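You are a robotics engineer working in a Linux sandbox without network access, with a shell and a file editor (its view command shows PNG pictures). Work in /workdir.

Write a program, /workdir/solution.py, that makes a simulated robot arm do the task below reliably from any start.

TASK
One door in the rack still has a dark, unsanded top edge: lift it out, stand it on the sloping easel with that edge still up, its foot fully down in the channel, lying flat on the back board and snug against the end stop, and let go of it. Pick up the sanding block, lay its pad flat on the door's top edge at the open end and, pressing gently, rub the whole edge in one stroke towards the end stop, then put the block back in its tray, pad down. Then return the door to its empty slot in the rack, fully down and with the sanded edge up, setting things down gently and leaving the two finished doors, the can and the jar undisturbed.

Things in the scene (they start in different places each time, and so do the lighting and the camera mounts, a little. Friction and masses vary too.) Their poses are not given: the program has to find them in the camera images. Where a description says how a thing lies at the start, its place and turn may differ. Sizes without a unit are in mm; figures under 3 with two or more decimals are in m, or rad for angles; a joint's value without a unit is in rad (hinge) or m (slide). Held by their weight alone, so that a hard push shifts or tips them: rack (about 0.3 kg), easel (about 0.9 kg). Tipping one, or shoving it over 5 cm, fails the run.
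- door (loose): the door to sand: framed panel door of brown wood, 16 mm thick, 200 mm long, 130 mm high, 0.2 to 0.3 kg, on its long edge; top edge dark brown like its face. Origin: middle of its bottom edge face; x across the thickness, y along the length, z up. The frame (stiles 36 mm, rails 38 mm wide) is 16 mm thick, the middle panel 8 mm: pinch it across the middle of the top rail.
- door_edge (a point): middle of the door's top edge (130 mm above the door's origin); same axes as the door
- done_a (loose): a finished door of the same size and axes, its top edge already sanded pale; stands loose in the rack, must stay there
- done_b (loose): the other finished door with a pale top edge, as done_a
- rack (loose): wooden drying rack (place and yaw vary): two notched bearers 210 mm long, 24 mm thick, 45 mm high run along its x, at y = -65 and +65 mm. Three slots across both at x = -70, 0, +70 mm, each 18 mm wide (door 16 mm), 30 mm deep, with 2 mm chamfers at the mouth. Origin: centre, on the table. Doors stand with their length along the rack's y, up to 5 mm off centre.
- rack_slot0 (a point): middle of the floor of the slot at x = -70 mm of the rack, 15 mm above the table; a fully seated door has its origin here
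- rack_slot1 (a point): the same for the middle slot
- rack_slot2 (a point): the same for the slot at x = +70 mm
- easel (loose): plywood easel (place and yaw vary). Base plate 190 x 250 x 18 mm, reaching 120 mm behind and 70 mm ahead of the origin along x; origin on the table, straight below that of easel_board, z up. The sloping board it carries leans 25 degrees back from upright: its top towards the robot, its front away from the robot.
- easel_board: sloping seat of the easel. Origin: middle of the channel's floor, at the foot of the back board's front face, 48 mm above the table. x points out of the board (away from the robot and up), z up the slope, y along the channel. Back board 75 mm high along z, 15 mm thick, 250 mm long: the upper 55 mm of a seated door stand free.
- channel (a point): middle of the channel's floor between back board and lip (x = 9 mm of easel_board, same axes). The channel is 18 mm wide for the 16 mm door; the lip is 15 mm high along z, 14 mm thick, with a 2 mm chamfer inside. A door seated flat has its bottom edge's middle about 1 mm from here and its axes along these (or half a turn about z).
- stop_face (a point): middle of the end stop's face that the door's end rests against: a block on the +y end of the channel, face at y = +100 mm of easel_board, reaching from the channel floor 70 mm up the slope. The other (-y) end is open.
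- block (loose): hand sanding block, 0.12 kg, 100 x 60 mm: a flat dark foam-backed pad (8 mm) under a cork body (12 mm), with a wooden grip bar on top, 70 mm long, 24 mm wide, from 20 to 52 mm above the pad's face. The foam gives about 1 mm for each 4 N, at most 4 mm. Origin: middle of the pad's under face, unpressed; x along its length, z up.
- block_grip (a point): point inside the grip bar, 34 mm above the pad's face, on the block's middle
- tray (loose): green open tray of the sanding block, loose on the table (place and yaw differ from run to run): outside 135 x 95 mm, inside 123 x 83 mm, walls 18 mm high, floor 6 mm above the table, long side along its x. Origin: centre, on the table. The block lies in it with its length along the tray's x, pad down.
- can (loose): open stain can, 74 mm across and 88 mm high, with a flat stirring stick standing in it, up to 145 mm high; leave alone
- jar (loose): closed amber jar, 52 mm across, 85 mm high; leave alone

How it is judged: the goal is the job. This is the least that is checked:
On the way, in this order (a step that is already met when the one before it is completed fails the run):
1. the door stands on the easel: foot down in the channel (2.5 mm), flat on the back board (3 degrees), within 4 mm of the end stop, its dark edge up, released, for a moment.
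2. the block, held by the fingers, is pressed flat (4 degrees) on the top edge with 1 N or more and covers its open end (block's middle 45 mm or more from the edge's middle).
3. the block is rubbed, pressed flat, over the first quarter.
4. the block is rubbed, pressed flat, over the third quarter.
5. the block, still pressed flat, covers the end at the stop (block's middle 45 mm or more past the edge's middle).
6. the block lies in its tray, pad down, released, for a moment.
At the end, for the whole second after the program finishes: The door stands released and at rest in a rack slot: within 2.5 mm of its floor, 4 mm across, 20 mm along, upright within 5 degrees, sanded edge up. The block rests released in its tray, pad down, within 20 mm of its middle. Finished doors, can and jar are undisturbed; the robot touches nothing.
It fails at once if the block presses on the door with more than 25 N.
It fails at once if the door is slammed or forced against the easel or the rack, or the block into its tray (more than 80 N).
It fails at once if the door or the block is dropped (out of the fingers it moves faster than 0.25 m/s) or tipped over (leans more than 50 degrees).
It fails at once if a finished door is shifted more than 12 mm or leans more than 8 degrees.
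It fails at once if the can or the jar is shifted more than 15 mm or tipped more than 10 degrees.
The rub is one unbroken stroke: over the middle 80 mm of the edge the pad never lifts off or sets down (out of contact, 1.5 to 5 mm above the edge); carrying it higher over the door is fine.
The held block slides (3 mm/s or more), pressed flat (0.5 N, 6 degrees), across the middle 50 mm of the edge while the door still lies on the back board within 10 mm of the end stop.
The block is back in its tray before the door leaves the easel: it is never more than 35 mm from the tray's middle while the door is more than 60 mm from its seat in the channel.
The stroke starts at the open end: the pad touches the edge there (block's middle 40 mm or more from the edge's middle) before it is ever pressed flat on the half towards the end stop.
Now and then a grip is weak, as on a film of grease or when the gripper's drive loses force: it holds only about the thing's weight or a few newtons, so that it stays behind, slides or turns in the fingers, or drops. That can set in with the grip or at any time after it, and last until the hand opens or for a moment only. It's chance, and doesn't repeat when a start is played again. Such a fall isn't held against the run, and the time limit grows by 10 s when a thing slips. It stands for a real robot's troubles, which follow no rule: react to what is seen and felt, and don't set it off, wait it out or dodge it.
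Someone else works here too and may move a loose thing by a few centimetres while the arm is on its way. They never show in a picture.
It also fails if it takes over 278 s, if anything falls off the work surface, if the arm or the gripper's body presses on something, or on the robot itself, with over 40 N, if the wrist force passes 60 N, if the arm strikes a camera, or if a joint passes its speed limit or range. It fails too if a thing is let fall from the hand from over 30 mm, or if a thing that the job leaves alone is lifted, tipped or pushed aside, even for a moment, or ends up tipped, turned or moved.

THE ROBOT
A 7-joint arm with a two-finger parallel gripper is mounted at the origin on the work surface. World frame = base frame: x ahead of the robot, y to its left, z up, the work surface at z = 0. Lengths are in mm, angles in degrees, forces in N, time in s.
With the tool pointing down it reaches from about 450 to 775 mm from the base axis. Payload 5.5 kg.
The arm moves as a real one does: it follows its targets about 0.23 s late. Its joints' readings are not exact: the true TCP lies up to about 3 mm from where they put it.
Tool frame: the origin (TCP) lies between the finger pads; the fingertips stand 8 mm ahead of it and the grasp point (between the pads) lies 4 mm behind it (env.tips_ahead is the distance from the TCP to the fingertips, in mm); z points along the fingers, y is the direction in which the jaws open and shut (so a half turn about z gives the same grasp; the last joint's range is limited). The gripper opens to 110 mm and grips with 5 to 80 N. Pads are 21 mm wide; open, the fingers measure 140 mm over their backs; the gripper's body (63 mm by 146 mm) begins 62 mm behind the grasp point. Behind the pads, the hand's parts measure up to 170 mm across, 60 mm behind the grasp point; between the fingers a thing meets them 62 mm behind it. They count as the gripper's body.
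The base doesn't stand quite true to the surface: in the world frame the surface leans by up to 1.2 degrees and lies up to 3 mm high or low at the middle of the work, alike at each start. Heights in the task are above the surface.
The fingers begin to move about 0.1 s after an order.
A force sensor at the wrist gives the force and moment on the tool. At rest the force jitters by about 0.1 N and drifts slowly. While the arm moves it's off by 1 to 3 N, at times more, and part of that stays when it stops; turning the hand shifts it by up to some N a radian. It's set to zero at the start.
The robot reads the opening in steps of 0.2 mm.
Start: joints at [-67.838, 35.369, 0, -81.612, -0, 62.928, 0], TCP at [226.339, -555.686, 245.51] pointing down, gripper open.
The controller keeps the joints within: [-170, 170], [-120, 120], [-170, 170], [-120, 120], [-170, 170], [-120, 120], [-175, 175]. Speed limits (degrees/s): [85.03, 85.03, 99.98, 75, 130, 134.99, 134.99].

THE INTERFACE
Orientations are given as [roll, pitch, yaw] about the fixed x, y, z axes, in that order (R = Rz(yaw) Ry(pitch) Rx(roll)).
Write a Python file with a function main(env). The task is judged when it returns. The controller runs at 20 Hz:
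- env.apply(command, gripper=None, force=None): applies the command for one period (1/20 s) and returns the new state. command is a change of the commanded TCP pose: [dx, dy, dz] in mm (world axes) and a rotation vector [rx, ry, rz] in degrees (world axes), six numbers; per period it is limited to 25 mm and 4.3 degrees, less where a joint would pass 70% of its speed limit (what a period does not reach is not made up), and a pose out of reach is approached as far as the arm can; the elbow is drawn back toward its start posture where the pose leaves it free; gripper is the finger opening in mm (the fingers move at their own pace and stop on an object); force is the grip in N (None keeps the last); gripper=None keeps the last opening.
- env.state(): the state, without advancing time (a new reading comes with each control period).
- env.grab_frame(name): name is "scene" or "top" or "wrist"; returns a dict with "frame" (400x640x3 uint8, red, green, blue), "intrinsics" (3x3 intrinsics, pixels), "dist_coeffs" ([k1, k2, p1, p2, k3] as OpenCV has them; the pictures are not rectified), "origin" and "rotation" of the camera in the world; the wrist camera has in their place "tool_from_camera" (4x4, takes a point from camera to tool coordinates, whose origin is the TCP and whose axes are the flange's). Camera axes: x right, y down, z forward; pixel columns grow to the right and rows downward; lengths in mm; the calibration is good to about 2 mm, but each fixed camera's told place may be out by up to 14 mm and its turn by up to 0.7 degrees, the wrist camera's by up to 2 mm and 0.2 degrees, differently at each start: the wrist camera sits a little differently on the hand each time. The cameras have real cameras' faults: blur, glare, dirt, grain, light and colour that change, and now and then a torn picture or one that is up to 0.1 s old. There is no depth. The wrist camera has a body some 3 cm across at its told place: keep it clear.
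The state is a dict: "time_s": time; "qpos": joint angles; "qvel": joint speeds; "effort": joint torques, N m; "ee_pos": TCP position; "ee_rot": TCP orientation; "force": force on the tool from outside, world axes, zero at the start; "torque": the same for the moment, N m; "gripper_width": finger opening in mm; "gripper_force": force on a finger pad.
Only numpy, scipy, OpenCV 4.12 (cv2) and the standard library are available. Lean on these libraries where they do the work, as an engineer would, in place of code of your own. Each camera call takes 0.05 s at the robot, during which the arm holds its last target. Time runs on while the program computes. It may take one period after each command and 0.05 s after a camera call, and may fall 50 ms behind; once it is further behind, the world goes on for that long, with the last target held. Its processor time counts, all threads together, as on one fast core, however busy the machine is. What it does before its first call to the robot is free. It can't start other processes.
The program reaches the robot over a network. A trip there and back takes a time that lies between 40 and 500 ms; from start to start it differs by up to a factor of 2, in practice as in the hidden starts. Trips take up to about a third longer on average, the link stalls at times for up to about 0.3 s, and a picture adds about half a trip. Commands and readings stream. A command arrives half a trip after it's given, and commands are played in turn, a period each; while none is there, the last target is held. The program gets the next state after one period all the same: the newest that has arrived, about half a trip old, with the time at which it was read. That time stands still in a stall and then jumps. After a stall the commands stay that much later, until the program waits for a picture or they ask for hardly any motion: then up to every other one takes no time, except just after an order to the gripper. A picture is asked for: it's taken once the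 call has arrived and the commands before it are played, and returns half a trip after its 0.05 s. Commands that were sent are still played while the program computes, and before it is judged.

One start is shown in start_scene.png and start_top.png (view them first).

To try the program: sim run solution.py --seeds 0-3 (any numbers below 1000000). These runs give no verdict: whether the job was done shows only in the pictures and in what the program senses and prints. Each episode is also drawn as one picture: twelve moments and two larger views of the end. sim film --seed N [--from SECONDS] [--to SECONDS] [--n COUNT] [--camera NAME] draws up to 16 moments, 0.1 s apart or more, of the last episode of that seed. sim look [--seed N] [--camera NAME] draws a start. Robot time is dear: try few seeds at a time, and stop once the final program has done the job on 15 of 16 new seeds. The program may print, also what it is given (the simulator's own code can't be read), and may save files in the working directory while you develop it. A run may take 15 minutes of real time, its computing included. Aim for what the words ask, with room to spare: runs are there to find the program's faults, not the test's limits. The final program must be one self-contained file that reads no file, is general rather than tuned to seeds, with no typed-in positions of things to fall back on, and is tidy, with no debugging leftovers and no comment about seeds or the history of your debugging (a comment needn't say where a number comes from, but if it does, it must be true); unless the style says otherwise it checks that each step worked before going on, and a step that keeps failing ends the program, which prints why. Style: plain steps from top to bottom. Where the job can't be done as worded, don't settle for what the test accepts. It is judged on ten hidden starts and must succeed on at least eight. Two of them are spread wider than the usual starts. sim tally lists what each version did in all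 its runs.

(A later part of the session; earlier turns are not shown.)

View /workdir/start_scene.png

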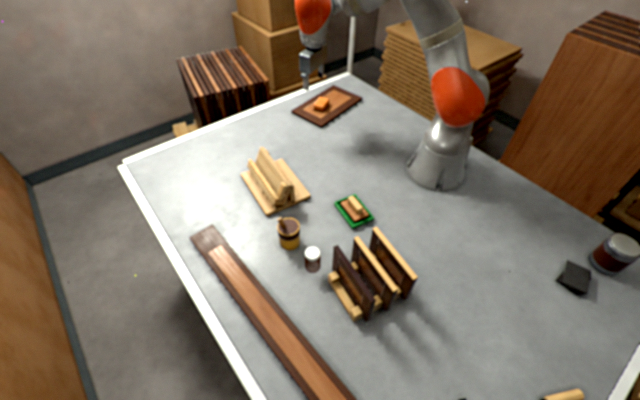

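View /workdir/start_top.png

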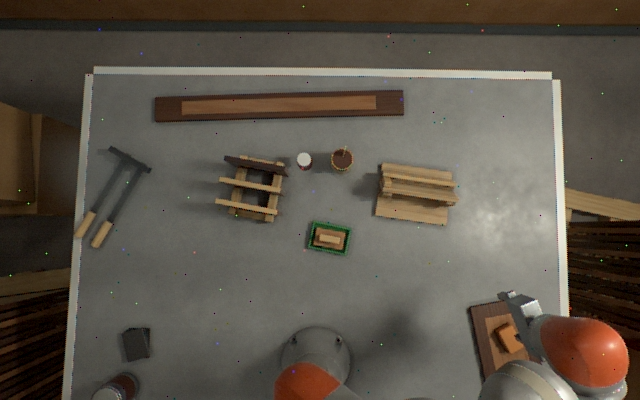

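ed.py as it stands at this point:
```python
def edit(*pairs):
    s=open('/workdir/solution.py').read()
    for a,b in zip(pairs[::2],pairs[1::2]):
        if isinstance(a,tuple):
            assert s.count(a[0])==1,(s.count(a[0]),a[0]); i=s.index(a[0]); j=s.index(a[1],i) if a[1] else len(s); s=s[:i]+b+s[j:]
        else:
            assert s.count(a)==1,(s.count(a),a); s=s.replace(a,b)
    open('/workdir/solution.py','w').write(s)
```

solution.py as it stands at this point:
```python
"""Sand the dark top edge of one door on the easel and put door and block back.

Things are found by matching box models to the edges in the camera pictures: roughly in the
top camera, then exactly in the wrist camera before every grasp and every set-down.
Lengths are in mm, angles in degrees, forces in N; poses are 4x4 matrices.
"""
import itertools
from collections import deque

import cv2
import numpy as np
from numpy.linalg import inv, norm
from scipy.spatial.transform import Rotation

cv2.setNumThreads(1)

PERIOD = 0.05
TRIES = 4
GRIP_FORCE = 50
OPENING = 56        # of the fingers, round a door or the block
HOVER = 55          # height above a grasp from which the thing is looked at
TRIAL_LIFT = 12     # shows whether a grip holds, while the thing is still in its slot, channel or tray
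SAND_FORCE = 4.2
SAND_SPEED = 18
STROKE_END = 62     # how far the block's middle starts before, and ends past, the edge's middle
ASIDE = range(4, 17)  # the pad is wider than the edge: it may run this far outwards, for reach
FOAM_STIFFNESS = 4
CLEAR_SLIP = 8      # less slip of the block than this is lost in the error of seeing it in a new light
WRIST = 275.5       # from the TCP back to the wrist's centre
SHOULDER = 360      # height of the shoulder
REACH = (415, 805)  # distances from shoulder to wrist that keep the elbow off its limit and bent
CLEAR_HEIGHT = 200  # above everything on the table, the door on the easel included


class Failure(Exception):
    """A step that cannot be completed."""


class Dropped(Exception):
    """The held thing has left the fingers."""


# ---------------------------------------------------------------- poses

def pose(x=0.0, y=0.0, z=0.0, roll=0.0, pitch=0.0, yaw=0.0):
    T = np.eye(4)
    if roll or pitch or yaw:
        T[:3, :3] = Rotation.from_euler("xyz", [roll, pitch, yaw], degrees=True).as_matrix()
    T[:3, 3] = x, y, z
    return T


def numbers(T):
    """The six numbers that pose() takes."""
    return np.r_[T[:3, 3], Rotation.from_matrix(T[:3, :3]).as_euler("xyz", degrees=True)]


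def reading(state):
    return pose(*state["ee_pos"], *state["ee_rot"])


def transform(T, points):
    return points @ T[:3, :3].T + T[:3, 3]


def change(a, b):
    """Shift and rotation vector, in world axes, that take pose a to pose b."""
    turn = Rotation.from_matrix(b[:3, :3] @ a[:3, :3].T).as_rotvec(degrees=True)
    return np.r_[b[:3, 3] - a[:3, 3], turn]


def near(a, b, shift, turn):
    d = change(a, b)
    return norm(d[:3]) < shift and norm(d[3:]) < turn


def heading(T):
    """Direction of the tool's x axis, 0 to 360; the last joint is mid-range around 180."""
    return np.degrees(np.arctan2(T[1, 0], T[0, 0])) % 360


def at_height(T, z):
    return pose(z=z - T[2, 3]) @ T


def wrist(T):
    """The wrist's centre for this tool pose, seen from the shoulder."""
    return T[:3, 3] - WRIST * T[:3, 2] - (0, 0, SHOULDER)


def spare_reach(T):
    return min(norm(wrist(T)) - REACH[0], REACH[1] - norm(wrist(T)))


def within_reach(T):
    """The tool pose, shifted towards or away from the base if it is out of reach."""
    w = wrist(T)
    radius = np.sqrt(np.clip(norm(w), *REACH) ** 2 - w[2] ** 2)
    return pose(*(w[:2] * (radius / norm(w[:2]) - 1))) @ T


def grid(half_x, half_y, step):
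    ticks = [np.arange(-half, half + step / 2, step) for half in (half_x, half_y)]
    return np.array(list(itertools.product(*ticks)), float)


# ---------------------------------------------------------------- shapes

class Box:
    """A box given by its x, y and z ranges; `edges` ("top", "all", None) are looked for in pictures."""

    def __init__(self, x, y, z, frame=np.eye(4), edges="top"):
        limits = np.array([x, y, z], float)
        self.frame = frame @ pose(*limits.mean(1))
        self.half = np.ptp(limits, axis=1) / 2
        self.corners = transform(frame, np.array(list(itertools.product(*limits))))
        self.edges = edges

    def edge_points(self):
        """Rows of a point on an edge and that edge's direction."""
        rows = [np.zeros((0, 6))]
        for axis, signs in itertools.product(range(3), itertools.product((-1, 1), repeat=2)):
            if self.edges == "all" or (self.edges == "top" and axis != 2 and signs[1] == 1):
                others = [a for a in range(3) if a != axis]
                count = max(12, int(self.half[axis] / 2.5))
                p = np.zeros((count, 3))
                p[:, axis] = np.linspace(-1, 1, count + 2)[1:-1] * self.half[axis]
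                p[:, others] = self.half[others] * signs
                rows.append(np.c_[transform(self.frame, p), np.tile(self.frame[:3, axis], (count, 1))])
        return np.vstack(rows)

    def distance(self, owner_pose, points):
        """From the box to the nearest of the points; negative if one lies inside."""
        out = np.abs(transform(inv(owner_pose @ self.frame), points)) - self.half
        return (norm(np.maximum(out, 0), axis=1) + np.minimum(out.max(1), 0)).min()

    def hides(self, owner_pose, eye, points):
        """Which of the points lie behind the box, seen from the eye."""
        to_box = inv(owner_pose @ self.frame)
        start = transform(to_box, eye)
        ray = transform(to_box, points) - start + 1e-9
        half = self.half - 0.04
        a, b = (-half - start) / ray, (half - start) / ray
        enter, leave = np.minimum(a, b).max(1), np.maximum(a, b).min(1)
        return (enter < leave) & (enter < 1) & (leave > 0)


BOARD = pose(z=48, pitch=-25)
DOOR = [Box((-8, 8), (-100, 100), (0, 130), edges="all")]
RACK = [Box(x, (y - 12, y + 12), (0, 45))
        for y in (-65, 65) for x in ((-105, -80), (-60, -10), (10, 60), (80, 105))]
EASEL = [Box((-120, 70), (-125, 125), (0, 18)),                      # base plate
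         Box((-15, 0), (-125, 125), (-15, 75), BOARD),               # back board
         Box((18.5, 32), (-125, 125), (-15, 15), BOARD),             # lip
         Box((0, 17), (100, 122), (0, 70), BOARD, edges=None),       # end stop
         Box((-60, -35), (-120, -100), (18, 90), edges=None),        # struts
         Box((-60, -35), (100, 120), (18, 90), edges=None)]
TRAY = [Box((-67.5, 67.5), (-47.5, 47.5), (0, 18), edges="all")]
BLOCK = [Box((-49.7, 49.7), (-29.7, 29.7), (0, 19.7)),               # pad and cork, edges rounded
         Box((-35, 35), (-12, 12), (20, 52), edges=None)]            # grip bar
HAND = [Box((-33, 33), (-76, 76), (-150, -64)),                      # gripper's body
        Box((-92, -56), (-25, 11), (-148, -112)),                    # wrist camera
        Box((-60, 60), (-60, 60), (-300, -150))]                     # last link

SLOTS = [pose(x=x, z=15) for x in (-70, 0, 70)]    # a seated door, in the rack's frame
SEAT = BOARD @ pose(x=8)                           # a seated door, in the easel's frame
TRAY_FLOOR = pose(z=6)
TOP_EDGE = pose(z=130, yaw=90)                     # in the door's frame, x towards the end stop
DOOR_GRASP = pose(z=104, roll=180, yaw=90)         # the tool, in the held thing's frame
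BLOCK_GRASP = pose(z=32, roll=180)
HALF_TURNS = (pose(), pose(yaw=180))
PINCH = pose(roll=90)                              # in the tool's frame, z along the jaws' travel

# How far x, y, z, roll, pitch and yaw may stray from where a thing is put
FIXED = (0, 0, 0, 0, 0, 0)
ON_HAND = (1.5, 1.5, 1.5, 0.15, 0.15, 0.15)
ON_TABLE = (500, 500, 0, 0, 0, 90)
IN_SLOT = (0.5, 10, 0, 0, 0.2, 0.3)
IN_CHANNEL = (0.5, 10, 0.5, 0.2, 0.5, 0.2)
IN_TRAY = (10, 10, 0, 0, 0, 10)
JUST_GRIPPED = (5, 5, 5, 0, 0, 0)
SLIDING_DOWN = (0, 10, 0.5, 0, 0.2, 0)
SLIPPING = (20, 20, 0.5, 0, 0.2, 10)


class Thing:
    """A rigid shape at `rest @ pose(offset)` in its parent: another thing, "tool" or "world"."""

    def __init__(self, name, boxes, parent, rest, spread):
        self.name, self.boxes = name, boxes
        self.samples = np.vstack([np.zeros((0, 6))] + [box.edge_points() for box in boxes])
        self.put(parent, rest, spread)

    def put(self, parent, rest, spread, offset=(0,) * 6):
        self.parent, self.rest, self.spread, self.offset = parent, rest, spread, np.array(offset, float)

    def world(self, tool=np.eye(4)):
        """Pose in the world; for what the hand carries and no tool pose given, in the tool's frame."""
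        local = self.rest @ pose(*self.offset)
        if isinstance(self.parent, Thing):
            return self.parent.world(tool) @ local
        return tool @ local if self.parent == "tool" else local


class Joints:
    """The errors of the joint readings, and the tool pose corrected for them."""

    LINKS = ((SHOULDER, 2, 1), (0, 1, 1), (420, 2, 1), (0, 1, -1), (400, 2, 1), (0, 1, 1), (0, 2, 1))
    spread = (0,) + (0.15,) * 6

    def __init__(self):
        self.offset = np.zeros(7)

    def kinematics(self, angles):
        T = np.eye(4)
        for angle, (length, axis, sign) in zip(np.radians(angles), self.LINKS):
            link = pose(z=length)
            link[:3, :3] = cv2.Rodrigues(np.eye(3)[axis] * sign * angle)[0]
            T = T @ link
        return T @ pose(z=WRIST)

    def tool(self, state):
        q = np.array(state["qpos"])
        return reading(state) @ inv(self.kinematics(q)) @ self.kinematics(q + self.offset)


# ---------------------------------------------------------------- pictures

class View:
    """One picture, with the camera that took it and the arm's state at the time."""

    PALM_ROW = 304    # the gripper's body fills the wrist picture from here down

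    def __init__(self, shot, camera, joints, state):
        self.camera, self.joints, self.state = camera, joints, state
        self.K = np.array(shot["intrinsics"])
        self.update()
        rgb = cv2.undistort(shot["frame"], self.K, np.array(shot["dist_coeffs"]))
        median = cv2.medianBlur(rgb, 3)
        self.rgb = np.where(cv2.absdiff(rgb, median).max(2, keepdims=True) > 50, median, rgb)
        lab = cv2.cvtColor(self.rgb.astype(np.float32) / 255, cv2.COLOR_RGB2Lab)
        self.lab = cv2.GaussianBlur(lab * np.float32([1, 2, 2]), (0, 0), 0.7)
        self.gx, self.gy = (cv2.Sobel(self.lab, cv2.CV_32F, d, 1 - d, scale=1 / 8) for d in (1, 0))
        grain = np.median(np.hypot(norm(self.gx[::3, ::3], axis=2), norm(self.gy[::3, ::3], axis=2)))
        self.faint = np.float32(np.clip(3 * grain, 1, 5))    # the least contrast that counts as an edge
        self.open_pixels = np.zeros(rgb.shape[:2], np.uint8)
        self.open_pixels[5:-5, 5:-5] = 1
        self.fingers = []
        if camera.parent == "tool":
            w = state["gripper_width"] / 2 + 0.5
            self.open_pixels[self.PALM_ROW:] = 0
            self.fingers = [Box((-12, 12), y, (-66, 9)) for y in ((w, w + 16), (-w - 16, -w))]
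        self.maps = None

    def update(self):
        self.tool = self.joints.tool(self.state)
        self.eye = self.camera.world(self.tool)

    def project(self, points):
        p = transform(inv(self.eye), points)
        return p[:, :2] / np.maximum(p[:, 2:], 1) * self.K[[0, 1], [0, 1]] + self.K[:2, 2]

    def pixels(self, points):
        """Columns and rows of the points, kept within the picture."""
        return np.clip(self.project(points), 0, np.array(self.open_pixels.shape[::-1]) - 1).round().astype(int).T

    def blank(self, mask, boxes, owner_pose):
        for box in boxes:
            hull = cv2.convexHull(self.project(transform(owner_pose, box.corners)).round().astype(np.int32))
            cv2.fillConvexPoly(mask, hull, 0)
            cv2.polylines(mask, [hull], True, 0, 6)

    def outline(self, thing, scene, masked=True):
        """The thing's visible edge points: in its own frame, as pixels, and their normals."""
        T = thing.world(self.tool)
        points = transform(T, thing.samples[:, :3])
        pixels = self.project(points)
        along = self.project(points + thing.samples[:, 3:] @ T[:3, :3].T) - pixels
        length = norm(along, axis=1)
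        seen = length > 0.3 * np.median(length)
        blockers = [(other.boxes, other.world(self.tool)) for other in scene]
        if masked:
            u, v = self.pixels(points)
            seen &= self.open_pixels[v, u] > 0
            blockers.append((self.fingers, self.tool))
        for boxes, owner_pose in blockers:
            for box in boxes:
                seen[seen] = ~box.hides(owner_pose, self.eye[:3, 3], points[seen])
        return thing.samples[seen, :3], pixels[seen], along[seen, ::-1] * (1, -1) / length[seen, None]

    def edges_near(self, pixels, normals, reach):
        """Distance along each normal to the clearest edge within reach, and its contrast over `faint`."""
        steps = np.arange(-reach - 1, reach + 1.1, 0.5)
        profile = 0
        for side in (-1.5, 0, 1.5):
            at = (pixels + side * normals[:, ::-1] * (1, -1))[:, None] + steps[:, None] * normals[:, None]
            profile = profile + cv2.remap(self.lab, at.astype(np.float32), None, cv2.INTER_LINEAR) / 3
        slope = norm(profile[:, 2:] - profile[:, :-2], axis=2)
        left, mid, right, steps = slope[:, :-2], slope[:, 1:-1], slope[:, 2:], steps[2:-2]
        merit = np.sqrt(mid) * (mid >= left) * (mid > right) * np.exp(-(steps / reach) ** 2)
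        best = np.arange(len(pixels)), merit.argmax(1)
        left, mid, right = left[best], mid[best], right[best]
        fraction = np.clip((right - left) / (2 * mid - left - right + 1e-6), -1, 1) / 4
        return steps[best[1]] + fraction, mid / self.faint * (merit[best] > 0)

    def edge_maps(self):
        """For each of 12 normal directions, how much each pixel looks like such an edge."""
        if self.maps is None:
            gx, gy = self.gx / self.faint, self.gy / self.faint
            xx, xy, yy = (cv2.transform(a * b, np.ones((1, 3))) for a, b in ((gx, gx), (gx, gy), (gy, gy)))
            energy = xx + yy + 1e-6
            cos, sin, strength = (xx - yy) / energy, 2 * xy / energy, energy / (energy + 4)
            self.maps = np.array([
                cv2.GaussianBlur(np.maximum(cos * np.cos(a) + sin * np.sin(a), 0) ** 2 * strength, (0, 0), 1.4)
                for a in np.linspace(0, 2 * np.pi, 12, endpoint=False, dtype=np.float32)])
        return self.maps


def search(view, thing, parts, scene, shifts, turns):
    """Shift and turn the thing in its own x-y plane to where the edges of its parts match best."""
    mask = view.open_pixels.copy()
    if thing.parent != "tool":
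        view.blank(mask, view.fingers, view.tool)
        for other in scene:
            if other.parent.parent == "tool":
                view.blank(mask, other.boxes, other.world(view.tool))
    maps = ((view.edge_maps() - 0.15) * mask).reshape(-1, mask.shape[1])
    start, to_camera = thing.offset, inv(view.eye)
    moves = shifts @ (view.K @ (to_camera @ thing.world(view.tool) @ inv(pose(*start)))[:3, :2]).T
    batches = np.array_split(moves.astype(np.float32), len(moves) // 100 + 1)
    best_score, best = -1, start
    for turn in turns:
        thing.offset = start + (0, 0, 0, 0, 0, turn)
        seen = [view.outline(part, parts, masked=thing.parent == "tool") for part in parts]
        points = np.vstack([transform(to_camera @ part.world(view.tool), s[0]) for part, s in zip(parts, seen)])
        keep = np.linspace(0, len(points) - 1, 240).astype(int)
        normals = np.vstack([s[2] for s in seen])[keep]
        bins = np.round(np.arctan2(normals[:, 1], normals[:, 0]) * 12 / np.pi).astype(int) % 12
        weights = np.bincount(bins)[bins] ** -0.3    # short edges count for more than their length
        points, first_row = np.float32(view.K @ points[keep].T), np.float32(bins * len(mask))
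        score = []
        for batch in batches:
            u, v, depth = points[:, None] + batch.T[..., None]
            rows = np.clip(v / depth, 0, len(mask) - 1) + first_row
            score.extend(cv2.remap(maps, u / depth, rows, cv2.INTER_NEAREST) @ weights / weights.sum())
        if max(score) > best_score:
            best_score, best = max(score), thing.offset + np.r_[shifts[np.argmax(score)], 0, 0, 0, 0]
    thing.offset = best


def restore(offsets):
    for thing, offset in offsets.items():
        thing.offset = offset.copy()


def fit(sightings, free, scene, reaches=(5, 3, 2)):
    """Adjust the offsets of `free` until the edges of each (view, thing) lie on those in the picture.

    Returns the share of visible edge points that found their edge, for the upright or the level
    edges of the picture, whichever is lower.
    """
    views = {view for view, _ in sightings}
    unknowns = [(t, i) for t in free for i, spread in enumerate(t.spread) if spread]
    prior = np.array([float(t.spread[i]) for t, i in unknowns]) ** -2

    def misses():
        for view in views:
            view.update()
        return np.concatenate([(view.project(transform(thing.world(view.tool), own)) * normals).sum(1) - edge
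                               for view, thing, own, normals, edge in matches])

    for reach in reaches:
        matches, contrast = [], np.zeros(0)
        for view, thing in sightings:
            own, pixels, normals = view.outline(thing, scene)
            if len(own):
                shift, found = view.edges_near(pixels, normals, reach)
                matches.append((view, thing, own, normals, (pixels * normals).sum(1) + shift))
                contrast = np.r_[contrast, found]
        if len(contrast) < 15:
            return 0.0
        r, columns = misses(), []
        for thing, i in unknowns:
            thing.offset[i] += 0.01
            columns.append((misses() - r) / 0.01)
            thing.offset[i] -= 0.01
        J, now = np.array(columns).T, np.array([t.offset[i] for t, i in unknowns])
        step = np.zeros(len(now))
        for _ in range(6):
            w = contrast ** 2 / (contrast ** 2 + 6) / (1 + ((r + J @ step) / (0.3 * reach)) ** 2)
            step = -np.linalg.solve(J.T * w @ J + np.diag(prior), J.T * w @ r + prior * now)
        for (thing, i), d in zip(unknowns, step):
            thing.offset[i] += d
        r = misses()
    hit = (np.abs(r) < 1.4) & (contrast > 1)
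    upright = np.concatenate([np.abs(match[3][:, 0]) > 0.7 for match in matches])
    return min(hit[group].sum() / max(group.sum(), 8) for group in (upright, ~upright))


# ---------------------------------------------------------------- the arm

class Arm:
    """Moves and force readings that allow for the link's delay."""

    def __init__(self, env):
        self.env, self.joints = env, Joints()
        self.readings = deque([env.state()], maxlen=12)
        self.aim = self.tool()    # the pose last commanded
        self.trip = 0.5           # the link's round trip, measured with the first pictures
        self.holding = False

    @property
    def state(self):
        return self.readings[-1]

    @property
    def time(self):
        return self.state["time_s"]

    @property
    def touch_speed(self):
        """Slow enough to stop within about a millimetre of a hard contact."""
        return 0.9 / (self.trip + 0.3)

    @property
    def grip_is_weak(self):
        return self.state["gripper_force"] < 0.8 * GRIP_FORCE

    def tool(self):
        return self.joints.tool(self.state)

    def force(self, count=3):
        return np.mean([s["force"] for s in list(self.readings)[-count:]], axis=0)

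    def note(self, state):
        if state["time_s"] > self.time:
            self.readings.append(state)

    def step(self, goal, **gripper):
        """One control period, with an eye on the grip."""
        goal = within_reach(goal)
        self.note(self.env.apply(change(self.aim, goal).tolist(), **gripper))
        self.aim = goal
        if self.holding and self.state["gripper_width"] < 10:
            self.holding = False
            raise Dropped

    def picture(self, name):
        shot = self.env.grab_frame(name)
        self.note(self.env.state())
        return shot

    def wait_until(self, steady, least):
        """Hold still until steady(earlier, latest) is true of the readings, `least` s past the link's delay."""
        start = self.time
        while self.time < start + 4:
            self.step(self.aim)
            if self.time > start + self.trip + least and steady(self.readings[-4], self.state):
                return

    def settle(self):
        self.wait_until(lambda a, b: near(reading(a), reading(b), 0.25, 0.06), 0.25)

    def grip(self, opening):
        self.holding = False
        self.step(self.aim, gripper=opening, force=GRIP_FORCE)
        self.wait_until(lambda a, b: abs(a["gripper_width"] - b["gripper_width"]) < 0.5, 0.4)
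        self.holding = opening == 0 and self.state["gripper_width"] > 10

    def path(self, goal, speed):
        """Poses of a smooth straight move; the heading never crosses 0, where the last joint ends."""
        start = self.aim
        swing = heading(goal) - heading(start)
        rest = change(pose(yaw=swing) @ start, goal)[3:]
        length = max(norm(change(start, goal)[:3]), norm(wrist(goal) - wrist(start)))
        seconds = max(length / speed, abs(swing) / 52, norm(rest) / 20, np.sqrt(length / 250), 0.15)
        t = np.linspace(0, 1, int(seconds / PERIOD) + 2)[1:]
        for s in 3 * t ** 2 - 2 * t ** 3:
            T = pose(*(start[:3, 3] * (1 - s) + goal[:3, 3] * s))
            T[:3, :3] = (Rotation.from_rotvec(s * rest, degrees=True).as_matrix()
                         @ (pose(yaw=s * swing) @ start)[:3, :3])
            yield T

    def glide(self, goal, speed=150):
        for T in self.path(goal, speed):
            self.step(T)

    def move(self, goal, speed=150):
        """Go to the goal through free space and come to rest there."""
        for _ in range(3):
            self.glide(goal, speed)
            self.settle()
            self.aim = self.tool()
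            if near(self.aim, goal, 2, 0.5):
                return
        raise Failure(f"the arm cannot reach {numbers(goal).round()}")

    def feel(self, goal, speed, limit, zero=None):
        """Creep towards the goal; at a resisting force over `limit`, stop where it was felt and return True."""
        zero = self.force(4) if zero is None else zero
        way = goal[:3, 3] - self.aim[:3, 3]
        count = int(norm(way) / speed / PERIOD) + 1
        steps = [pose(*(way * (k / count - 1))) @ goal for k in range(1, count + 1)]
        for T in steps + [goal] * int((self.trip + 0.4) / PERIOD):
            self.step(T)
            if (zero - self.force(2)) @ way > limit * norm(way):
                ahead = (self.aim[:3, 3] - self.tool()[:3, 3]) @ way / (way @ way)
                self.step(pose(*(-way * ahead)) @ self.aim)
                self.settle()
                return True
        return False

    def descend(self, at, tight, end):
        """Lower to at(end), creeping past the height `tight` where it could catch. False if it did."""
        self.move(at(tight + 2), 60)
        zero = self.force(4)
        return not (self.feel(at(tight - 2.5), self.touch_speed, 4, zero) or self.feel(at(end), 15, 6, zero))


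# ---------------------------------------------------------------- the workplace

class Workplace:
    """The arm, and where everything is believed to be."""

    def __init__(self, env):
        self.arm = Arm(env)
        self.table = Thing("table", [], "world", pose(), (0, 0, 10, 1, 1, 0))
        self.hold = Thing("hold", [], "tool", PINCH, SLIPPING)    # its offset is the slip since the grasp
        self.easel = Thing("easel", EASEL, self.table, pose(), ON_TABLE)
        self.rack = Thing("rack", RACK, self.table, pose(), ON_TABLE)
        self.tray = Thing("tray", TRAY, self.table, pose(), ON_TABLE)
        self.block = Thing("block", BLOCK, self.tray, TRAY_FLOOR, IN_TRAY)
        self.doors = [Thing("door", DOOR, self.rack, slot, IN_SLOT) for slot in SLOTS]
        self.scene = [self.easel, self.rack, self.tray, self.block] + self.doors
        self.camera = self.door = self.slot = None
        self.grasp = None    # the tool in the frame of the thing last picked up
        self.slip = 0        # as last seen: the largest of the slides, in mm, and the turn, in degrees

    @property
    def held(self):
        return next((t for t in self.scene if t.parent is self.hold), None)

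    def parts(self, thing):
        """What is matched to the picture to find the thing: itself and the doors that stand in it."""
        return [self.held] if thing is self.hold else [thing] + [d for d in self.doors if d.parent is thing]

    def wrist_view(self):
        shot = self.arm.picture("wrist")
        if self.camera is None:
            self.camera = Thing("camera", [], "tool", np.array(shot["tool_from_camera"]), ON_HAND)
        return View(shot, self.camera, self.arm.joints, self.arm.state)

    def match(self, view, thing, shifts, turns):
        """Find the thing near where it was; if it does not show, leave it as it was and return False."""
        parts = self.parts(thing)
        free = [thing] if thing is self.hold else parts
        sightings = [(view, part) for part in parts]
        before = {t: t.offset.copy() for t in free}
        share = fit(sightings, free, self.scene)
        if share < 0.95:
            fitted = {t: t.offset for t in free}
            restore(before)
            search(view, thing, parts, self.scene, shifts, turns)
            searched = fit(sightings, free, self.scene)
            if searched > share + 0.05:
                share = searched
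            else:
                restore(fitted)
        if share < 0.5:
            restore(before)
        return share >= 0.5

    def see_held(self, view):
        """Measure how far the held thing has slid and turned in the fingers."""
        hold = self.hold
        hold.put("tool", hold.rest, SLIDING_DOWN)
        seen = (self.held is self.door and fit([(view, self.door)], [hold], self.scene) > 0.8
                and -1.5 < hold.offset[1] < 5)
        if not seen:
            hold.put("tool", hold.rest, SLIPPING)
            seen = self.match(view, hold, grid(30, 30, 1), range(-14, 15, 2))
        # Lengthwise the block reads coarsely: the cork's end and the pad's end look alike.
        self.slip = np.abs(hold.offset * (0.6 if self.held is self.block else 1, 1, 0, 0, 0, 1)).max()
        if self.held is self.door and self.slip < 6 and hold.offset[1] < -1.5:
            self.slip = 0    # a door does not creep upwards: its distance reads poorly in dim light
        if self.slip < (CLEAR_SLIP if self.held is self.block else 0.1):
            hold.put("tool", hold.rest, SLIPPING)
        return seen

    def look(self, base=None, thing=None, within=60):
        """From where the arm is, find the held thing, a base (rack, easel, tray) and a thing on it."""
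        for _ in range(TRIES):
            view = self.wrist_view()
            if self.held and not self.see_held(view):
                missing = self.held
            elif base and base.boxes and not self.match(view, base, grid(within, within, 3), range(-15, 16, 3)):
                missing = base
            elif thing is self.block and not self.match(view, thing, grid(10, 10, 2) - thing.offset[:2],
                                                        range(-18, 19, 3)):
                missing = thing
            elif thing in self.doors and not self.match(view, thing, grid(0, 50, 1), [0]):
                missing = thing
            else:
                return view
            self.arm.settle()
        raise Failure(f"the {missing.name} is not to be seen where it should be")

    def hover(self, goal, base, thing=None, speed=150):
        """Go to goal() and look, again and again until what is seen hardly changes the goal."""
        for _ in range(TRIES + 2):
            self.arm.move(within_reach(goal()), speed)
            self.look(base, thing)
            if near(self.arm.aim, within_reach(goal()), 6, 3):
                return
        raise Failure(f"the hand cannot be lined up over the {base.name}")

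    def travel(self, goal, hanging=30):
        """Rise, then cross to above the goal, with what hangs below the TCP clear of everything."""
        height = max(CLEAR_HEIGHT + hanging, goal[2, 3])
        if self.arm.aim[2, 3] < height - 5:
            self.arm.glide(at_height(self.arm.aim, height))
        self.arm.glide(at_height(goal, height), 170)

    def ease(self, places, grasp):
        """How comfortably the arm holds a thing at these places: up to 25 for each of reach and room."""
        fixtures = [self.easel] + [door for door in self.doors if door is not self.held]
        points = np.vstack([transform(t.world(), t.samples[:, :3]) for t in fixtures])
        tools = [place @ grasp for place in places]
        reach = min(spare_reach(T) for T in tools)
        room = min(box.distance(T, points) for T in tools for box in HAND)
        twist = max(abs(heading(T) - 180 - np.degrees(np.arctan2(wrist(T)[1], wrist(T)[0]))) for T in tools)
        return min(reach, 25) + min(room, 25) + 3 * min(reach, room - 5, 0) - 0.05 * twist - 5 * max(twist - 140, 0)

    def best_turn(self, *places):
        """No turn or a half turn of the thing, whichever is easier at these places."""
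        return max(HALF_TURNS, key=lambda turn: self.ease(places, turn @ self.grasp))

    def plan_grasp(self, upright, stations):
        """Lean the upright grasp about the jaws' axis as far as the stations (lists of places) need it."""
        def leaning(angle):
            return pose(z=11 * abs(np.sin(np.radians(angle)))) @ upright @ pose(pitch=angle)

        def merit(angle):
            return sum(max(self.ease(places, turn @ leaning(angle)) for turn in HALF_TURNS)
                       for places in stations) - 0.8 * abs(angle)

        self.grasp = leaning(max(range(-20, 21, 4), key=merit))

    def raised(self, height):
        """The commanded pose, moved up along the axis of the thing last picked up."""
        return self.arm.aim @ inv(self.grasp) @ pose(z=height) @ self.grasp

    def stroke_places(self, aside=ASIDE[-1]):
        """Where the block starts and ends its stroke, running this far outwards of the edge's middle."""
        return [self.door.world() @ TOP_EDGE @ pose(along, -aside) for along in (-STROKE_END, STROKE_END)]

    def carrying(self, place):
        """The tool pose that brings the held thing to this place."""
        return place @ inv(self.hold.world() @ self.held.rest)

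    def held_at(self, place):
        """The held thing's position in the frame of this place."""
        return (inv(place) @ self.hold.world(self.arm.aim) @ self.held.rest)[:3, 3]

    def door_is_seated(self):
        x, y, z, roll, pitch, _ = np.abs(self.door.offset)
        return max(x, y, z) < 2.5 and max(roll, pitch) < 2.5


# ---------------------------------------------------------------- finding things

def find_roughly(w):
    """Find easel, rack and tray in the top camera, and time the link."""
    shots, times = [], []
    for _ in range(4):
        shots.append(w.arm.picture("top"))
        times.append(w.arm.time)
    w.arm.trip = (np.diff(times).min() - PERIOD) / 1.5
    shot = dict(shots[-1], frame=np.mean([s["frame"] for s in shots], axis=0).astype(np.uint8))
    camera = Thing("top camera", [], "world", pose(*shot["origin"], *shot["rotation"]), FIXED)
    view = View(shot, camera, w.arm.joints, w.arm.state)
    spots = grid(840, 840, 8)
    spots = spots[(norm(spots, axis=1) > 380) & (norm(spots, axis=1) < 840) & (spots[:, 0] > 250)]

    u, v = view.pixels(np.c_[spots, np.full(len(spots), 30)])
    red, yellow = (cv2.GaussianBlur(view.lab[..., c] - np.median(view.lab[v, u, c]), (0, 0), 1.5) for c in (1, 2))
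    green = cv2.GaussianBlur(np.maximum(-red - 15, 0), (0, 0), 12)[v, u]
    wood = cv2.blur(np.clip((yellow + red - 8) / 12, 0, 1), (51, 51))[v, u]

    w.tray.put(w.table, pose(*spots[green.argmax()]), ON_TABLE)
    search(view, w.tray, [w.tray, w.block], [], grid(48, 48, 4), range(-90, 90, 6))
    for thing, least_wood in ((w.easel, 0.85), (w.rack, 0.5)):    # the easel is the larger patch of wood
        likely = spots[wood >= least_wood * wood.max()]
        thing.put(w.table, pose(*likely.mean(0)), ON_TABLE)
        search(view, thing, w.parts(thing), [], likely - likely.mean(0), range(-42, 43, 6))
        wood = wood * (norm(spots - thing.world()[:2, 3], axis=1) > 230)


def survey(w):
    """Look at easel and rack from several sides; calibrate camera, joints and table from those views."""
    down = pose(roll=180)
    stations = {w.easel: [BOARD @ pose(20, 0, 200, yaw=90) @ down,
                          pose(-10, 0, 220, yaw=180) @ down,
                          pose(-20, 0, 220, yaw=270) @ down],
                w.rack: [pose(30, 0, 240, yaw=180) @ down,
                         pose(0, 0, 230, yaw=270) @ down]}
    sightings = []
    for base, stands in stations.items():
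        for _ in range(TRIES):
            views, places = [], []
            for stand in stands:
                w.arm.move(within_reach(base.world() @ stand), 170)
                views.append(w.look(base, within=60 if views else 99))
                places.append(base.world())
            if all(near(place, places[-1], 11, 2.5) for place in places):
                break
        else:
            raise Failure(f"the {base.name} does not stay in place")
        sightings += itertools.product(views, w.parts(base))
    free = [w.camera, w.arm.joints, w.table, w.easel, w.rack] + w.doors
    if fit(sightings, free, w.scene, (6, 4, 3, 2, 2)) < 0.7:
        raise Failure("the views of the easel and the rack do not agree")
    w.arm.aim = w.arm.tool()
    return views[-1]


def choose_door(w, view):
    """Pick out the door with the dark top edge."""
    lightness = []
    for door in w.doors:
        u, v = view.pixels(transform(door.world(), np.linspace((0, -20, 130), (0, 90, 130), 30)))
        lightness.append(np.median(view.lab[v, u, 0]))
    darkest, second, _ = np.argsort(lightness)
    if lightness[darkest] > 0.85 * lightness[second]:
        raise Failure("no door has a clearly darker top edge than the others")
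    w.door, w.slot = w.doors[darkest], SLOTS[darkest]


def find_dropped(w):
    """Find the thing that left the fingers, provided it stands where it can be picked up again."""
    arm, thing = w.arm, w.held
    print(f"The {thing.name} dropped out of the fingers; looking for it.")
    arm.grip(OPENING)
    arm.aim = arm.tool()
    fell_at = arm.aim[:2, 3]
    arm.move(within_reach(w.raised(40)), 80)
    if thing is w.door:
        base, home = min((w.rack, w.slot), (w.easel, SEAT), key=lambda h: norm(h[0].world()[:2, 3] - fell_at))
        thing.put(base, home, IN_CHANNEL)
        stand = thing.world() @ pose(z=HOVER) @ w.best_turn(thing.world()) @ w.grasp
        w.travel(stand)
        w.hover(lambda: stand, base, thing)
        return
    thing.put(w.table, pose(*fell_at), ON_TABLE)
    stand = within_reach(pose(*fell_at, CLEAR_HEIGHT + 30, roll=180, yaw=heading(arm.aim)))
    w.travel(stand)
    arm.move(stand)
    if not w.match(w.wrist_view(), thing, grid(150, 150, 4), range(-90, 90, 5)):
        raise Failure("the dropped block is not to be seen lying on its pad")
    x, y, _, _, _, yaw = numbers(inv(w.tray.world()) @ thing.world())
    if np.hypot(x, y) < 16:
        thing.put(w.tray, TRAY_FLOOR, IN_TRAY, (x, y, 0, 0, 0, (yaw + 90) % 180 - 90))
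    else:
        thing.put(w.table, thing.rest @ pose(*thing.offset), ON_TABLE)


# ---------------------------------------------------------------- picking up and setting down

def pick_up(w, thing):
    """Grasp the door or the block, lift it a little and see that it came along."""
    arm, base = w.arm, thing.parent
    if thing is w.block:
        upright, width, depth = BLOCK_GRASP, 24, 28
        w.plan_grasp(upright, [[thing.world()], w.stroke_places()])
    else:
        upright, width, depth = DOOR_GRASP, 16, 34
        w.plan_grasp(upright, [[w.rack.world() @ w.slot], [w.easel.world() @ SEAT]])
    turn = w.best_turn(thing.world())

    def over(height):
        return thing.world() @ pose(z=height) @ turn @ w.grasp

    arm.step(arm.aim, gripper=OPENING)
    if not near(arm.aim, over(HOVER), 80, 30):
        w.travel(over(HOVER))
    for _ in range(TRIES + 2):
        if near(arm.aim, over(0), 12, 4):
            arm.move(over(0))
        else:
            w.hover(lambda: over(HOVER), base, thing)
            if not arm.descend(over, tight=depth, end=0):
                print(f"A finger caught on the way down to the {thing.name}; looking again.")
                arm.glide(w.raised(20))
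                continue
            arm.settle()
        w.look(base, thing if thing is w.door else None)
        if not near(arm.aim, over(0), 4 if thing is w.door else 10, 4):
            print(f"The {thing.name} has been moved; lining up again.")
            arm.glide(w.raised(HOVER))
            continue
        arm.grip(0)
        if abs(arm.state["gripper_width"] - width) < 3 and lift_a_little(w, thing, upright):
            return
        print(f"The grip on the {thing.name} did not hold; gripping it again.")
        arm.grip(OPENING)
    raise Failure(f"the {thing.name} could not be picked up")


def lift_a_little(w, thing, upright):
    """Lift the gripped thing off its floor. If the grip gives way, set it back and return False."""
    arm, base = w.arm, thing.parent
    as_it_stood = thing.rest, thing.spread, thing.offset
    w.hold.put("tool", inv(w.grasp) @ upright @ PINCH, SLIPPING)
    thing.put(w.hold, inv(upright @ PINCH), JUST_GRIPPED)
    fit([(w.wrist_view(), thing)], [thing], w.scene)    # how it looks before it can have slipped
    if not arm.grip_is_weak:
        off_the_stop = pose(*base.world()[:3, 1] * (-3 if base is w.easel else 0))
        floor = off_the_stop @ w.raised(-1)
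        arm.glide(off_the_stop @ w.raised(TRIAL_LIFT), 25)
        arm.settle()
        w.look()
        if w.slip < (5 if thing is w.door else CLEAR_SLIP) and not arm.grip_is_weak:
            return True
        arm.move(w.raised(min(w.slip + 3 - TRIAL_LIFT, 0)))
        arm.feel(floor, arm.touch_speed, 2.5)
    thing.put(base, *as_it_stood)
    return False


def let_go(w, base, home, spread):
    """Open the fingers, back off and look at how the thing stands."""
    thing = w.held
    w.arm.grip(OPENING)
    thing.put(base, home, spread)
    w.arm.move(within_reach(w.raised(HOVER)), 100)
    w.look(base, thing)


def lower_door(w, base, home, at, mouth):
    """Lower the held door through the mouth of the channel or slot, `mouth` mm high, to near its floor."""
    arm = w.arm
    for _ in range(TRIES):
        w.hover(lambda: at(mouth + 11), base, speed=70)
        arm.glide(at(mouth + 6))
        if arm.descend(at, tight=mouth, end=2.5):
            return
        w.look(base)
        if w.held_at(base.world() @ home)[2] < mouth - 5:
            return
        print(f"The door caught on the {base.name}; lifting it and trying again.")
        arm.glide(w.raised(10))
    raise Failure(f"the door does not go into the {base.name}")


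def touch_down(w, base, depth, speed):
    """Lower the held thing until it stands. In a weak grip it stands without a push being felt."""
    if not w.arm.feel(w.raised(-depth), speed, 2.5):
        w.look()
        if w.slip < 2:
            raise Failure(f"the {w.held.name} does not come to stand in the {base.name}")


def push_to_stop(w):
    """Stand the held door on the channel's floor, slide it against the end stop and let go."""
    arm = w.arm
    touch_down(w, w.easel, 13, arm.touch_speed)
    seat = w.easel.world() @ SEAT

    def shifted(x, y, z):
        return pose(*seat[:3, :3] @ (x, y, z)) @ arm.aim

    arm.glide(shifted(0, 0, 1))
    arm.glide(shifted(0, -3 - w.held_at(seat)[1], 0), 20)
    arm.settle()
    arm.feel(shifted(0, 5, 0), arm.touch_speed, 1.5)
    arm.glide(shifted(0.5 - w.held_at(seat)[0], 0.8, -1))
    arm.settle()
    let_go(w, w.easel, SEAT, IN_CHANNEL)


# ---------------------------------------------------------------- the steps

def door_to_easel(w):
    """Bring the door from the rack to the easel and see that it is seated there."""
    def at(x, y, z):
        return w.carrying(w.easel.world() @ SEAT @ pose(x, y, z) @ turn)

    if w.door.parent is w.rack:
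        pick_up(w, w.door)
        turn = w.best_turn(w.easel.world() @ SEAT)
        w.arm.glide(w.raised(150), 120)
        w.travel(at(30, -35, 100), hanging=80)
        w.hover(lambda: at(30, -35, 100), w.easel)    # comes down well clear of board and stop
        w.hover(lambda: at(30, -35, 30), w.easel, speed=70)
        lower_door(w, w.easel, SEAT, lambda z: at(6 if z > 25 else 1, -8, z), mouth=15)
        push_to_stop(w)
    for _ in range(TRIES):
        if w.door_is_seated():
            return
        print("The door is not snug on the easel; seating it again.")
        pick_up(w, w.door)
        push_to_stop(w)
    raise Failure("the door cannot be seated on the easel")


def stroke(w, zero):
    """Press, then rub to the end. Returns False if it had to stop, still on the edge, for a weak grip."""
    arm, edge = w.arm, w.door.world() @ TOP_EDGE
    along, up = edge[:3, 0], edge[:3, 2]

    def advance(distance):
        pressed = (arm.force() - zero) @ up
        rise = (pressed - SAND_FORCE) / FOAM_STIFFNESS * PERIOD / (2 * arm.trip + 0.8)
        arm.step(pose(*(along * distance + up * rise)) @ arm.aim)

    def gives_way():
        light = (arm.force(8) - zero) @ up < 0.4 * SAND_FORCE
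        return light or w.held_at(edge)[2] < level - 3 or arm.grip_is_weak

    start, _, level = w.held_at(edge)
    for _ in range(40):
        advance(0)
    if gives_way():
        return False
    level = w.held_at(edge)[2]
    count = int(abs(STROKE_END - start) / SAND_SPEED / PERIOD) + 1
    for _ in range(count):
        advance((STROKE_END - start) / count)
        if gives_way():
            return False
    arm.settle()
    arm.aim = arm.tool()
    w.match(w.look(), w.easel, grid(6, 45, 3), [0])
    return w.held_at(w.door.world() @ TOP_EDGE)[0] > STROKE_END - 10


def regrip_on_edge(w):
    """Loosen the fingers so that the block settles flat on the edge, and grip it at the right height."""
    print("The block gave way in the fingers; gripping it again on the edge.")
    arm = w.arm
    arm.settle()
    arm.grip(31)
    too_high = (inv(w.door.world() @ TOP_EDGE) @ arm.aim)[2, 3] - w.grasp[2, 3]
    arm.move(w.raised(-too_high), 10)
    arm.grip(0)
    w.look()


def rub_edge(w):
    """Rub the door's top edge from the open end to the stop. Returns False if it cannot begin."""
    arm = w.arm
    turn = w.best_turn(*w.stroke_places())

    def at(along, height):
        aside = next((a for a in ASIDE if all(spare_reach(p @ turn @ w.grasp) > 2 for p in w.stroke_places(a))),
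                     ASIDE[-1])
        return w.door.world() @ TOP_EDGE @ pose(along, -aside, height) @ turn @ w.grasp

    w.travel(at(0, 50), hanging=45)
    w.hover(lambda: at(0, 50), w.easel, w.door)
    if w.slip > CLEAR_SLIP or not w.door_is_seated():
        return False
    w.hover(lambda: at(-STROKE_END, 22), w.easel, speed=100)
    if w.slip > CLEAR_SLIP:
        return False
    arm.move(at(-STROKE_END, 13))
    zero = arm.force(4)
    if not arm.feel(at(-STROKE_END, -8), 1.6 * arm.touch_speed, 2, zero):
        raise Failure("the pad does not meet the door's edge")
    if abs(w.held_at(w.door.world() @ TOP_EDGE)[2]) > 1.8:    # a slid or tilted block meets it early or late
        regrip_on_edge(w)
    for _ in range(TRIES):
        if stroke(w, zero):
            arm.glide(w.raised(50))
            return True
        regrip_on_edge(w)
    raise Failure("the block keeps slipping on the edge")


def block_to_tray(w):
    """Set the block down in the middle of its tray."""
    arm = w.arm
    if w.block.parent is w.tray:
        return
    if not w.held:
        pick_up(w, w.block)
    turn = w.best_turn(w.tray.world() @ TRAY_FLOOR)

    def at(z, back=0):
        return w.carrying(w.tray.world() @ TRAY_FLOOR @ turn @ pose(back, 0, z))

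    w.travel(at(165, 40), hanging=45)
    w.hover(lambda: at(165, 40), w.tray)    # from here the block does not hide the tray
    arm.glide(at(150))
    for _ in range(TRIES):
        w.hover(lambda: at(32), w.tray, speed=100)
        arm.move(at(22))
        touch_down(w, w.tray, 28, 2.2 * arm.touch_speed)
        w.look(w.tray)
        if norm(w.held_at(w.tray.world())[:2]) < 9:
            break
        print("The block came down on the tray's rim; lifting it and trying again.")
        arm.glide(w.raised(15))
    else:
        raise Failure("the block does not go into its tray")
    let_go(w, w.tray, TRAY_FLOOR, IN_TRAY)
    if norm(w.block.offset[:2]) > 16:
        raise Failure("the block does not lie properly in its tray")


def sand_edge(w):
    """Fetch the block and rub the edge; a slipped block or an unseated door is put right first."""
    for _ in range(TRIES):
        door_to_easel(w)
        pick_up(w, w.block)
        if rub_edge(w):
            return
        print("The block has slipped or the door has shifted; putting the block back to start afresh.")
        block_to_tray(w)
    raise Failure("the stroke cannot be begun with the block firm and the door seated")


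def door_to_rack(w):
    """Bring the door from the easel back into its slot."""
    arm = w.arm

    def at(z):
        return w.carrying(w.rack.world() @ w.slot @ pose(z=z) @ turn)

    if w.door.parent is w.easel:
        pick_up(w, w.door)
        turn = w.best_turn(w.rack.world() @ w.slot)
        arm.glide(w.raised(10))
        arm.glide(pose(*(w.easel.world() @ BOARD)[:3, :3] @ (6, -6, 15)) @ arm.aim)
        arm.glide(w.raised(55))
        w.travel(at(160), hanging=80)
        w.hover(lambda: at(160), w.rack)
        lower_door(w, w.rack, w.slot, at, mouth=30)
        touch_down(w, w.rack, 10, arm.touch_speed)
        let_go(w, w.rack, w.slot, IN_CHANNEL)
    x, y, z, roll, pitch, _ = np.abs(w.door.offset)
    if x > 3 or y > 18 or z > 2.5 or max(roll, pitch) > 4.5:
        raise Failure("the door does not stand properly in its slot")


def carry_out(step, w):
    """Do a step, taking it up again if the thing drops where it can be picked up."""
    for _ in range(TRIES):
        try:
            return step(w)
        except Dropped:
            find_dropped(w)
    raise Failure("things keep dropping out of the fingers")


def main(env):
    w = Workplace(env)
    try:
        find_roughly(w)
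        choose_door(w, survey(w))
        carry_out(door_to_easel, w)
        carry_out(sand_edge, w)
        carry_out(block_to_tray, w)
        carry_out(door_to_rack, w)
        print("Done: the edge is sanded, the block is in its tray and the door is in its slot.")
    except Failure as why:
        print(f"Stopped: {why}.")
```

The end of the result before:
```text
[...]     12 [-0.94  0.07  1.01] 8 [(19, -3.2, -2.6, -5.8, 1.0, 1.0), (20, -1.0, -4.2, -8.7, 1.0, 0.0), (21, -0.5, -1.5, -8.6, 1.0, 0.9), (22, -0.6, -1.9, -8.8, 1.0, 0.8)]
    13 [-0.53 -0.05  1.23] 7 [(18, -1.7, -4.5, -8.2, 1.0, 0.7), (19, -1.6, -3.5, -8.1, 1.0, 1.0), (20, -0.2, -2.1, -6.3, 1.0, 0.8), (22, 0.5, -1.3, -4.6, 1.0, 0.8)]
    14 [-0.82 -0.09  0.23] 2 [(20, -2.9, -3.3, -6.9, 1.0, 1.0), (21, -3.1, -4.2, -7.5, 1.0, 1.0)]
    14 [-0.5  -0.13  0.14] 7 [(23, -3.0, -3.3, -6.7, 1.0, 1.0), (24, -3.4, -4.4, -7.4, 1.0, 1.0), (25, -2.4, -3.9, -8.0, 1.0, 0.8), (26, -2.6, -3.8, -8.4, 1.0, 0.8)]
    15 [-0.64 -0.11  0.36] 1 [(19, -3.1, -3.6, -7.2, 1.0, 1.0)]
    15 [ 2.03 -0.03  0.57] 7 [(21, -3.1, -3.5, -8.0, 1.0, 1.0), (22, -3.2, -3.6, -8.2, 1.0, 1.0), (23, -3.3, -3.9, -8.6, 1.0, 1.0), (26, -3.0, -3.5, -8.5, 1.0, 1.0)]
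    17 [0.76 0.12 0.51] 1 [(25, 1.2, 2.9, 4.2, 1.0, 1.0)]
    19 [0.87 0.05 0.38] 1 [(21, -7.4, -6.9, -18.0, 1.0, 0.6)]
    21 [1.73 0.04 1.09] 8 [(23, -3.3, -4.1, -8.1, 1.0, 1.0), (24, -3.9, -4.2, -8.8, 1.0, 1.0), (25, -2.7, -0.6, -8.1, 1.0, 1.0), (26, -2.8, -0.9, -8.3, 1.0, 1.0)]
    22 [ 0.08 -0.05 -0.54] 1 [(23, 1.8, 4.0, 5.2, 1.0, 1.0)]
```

```bash
cd /workdir && cp solution.py v4.py && python - <<'E'
from ed import edit
edit('''    """A box given by its x, y and z ranges; `edges` ("top", "all", None) are looked for in pictures."""

    def __init__(self, x, y, z, frame=np.eye(4), edges="top"):
''','''    """A box given by its x, y and z ranges.

    `edges` says which are looked for in pictures: "all", or those of its top along "x", "y" or "xy".
    """

    def __init__(self, x, y, z, frame=np.eye(4), edges="xy", hollow=False):
''',
'''        self.edges = edges
''','''        self.edges, self.hollow = edges, hollow
''',
'''(self.edges == "top" and axis != 2 and signs[1] == 1)''','''("xyz"[axis] in self.edges and signs[1] == 1)''',
'''(enter < leave) & (enter < 1) & (leave > 0)''','''(enter < leave) & ((leave if self.hollow else enter) < 1) & (leave > 0)''',
'''BOARD, edges=None),       # end stop''','''BOARD, edges=""),         # end stop''',
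'''(18, 90), edges=None),        # struts''','''(18, 90), edges=""),          # struts''',
'''(18, 90), edges=None)]''','''(18, 90), edges="")]''',
'''(0, 18), edges="all")]
BLOCK = [Box((-49.7, 49.7), (-29.7, 29.7), (0, 19.7)),               # pad and cork, edges rounded
         Box((-35, 35), (-12, 12), (20, 52), edges=None)]            # grip bar
''','''(0, 18), edges="all", hollow=True)]
BLOCK = [Box((-49.8, 49.8), (-29.8, 29.8), (0, 8), edges="y"),       # pad
         Box((-49.7, 49.7), (-29.7, 29.7), (8, 19.7), edges="x"),    # cork, edges rounded
         Box((-35, 35), (-12, 12), (20, 52), edges="")]              # grip bar
''',
'''CLEAR_SLIP = 8      # less slip of the block than this is lost in the error of seeing it in a new light''',
'''CLEAR_SLIP = 6      # less slip than this can be an error of seeing the held thing in a new light''',
('''            seen = self.match(view, hold, grid(30, 30, 1)''','''        return seen
'''),'''            slides = grid(30, 30, 1)
            if self.held is self.block:
                slides = slides[slides[:, 1] >= -4]    # any higher and the cork meets the fingertips
            seen = self.match(view, hold, slides, range(-14, 15, 2))
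        self.slip = np.abs(hold.offset[[0, 1, 5]]).max()
        # Of the small readings, only a door's slide downwards can be trusted.
        if self.slip < CLEAR_SLIP and (self.held is self.block or hold.offset[1] < -1.5):
            hold.put("tool", hold.rest, SLIPPING)
        return seen
''',
'''w.slip < (5 if thing is w.door else CLEAR_SLIP) and''','''w.slip < CLEAR_SLIP and''',
'''touch_down(w, w.rack, 10,''','''touch_down(w, w.rack, 12,''')
E
grep -n -A24 "def see_held" solution.py; cat t12.py | head -40; cat t10.py | head -40
```

```text
577:    def see_held(self, view):
578-        """Measure how far the held thing has slid and turned in the fingers."""
579-        hold = self.hold
580-        hold.put("tool", hold.rest, SLIDING_DOWN)
581-        seen = (self.held is self.door and fit([(view, self.door)], [hold], self.scene) > 0.8
582-                and -1.5 < hold.offset[1] < 5)
583-        if not seen:
584-            hold.put("tool", hold.rest, SLIPPING)
585-            slides = grid(30, 30, 1)
586-            if self.held is self.block:
587-                slides = slides[slides[:, 1] >= -4]    # any higher and the cork meets the fingertips
588-            seen = self.match(view, hold, slides, range(-14, 15, 2))
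589-        self.slip = np.abs(hold.offset[[0, 1, 5]]).max()
590-        # Of the small readings, only a door's slide downwards can be trusted.
591-        if self.slip < CLEAR_SLIP and (self.held is self.block or hold.offset[1] < -1.5):
592-            hold.put("tool", hold.rest, SLIPPING)
593-        return seen
594-        return seen
595-
596-    def look(self, base=None, thing=None, within=60):
597-        """From where the arm is, find the held thing, a base (rack, easel, tray) and a thing on it."""
598-        for _ in range(TRIES):
599-            view = self.wrist_view()
600-            if self.held and not self.see_held(view):
601-                missing = self.held
from dbg import *
import re,collections
G=float(sys.argv[1]); rng=np.random.default_rng(0)
def med(v):
    gx,gy=(cv2.Sobel(v.lab,cv2.CV_32F,d,1-d,scale=1/8) for d in (1,0)); return np.median(np.sqrt((gx*gx+gy*gy).sum(2))[:300])
sh=[]; f0=S.fit
def ff(*a,**k): sh.append(f0(*a,**k)); return sh[-1]
S.fit=ff
for k in map(int,sys.argv[2:]):
  D=load(k); txt=open(f'd/r{k}.txt').read(); bad=[];n=0;tr=[];fa=[]
  for m in list(re.finditer(r'match (\d+) (easel|rack|tray)',txt))[5:]:
    i=int(m[1]); v,sc=rebuild(D,i)
    if G: v.lab*=np.clip(G/med(v),.4,2)
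    w=Workplace(type('E',(),{'state':lambda s:D['shots'][0][2]})())
    held=v.state['gripper_width']<28
    for t,s in zip(w.scene[:3],sc): t.put(w.table,s.world(),ON_TABLE)
    for t,s in zip(w.scene[3:],sc[3:]):
        T=s.world(); g=transform(T,np.array([0,0,32 if t is w.block else 104.]))
        if held and norm(g-v.tool[:3,3])<15: t.put(w.hold,inv(v.tool@PINCH)@T,FIXED)
        else:
            b=w.tray if t is w.block else min((w.easel,w.rack),key=lambda b:norm(b.world()[:2,3]-T[:2,3])); t.put(b,inv(b.world())@T,t.spread)
    b=getattr(w,m[2]); T=b.world()
    for j in range(4):
        a=[0,90,270,rng.uniform(0,360)][j]; r=rng.uniform(12,35)*(j>0); 
        for p in w.parts(b): p.offset[:]=0
        b.offset[:2]=r*np.cos(np.radians(a)),r*np.sin(np.radians(a)); sh.clear()
        ok=w.match(v,b,grid(60,60,3),range(-15,16,3)); e=norm(change(b.world(),T)[:3]); n+=1
        (fa if j else tr).append(sh[0])
        if not ok or e>1.5: bad.append((i,m[2],j,bool(ok),round(float(e),1),np.round(sh,2).tolist()))
  print(k,n,'true min %.2f false max %.2f'%(min(tr),max(fa)),len(bad),bad[:5],flush=True)
exec(open('t8.py').read().split("out=[]")[0])
R=pickle.load(open('d/lay.pkl','rb'))
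for s in range(100,148):
    f['frame']=np.ascontiguousarray(cv2.imread(f'L/{s}.png')[...,::-1]); w=Workplace(Env()); t0=time.time(); find_roughly(w); t0=time.time()-t0
    e=[norm(t.world()[:2,3]-T[:2,3]) for t,T in zip((w.easel,w.rack,w.tray),R[s])] if s in R else [numbers(t.world())[[0,1,5]] for t in (w.easel,w.rack)]
    if s in R:
        for t,T in zip((w.easel,w.rack,w.tray),R[s]): t.put(w.table,T,ON_TABLE)
    w.door,w.slot=w.doors[0],SLOTS[0]
    st_=[[w.rack.world()@w.slot],[w.easel.world()@SEAT]]; w.plan_grasp(DOOR_GRASP,st_)
    def desc(up,st_):
        o=f'lean {numbers(inv(up)@w.grasp)[4]:4.0f}'
        for pl in st_:
            T=pl[-1]@w.best_turn(*pl)@w.grasp; o+=f' h{heading(T):4.0f} r{spare_reach(T):4.0f}'
        return o
    a=desc(DOOR_GRASP,st_)
    w.door,w.slot=w.doors[1],SLOTS[1]; w.doors[1].put(w.easel,SEAT,IN_CHANNEL) if s!=131 else w.doors[2].put(w.easel,SEAT,IN_CHANNEL)
    if s==131: w.door=w.doors[2]
    st_=[[w.block.world()],w.stroke_places()]; t1=time.time();w.plan_grasp(BLOCK_GRASP,st_); t1=time.time()-t1
    print(s,np.round(e),f'{t0:.1f} {t1:.2f}',a,'| block',desc(BLOCK_GRASP,st_))
```

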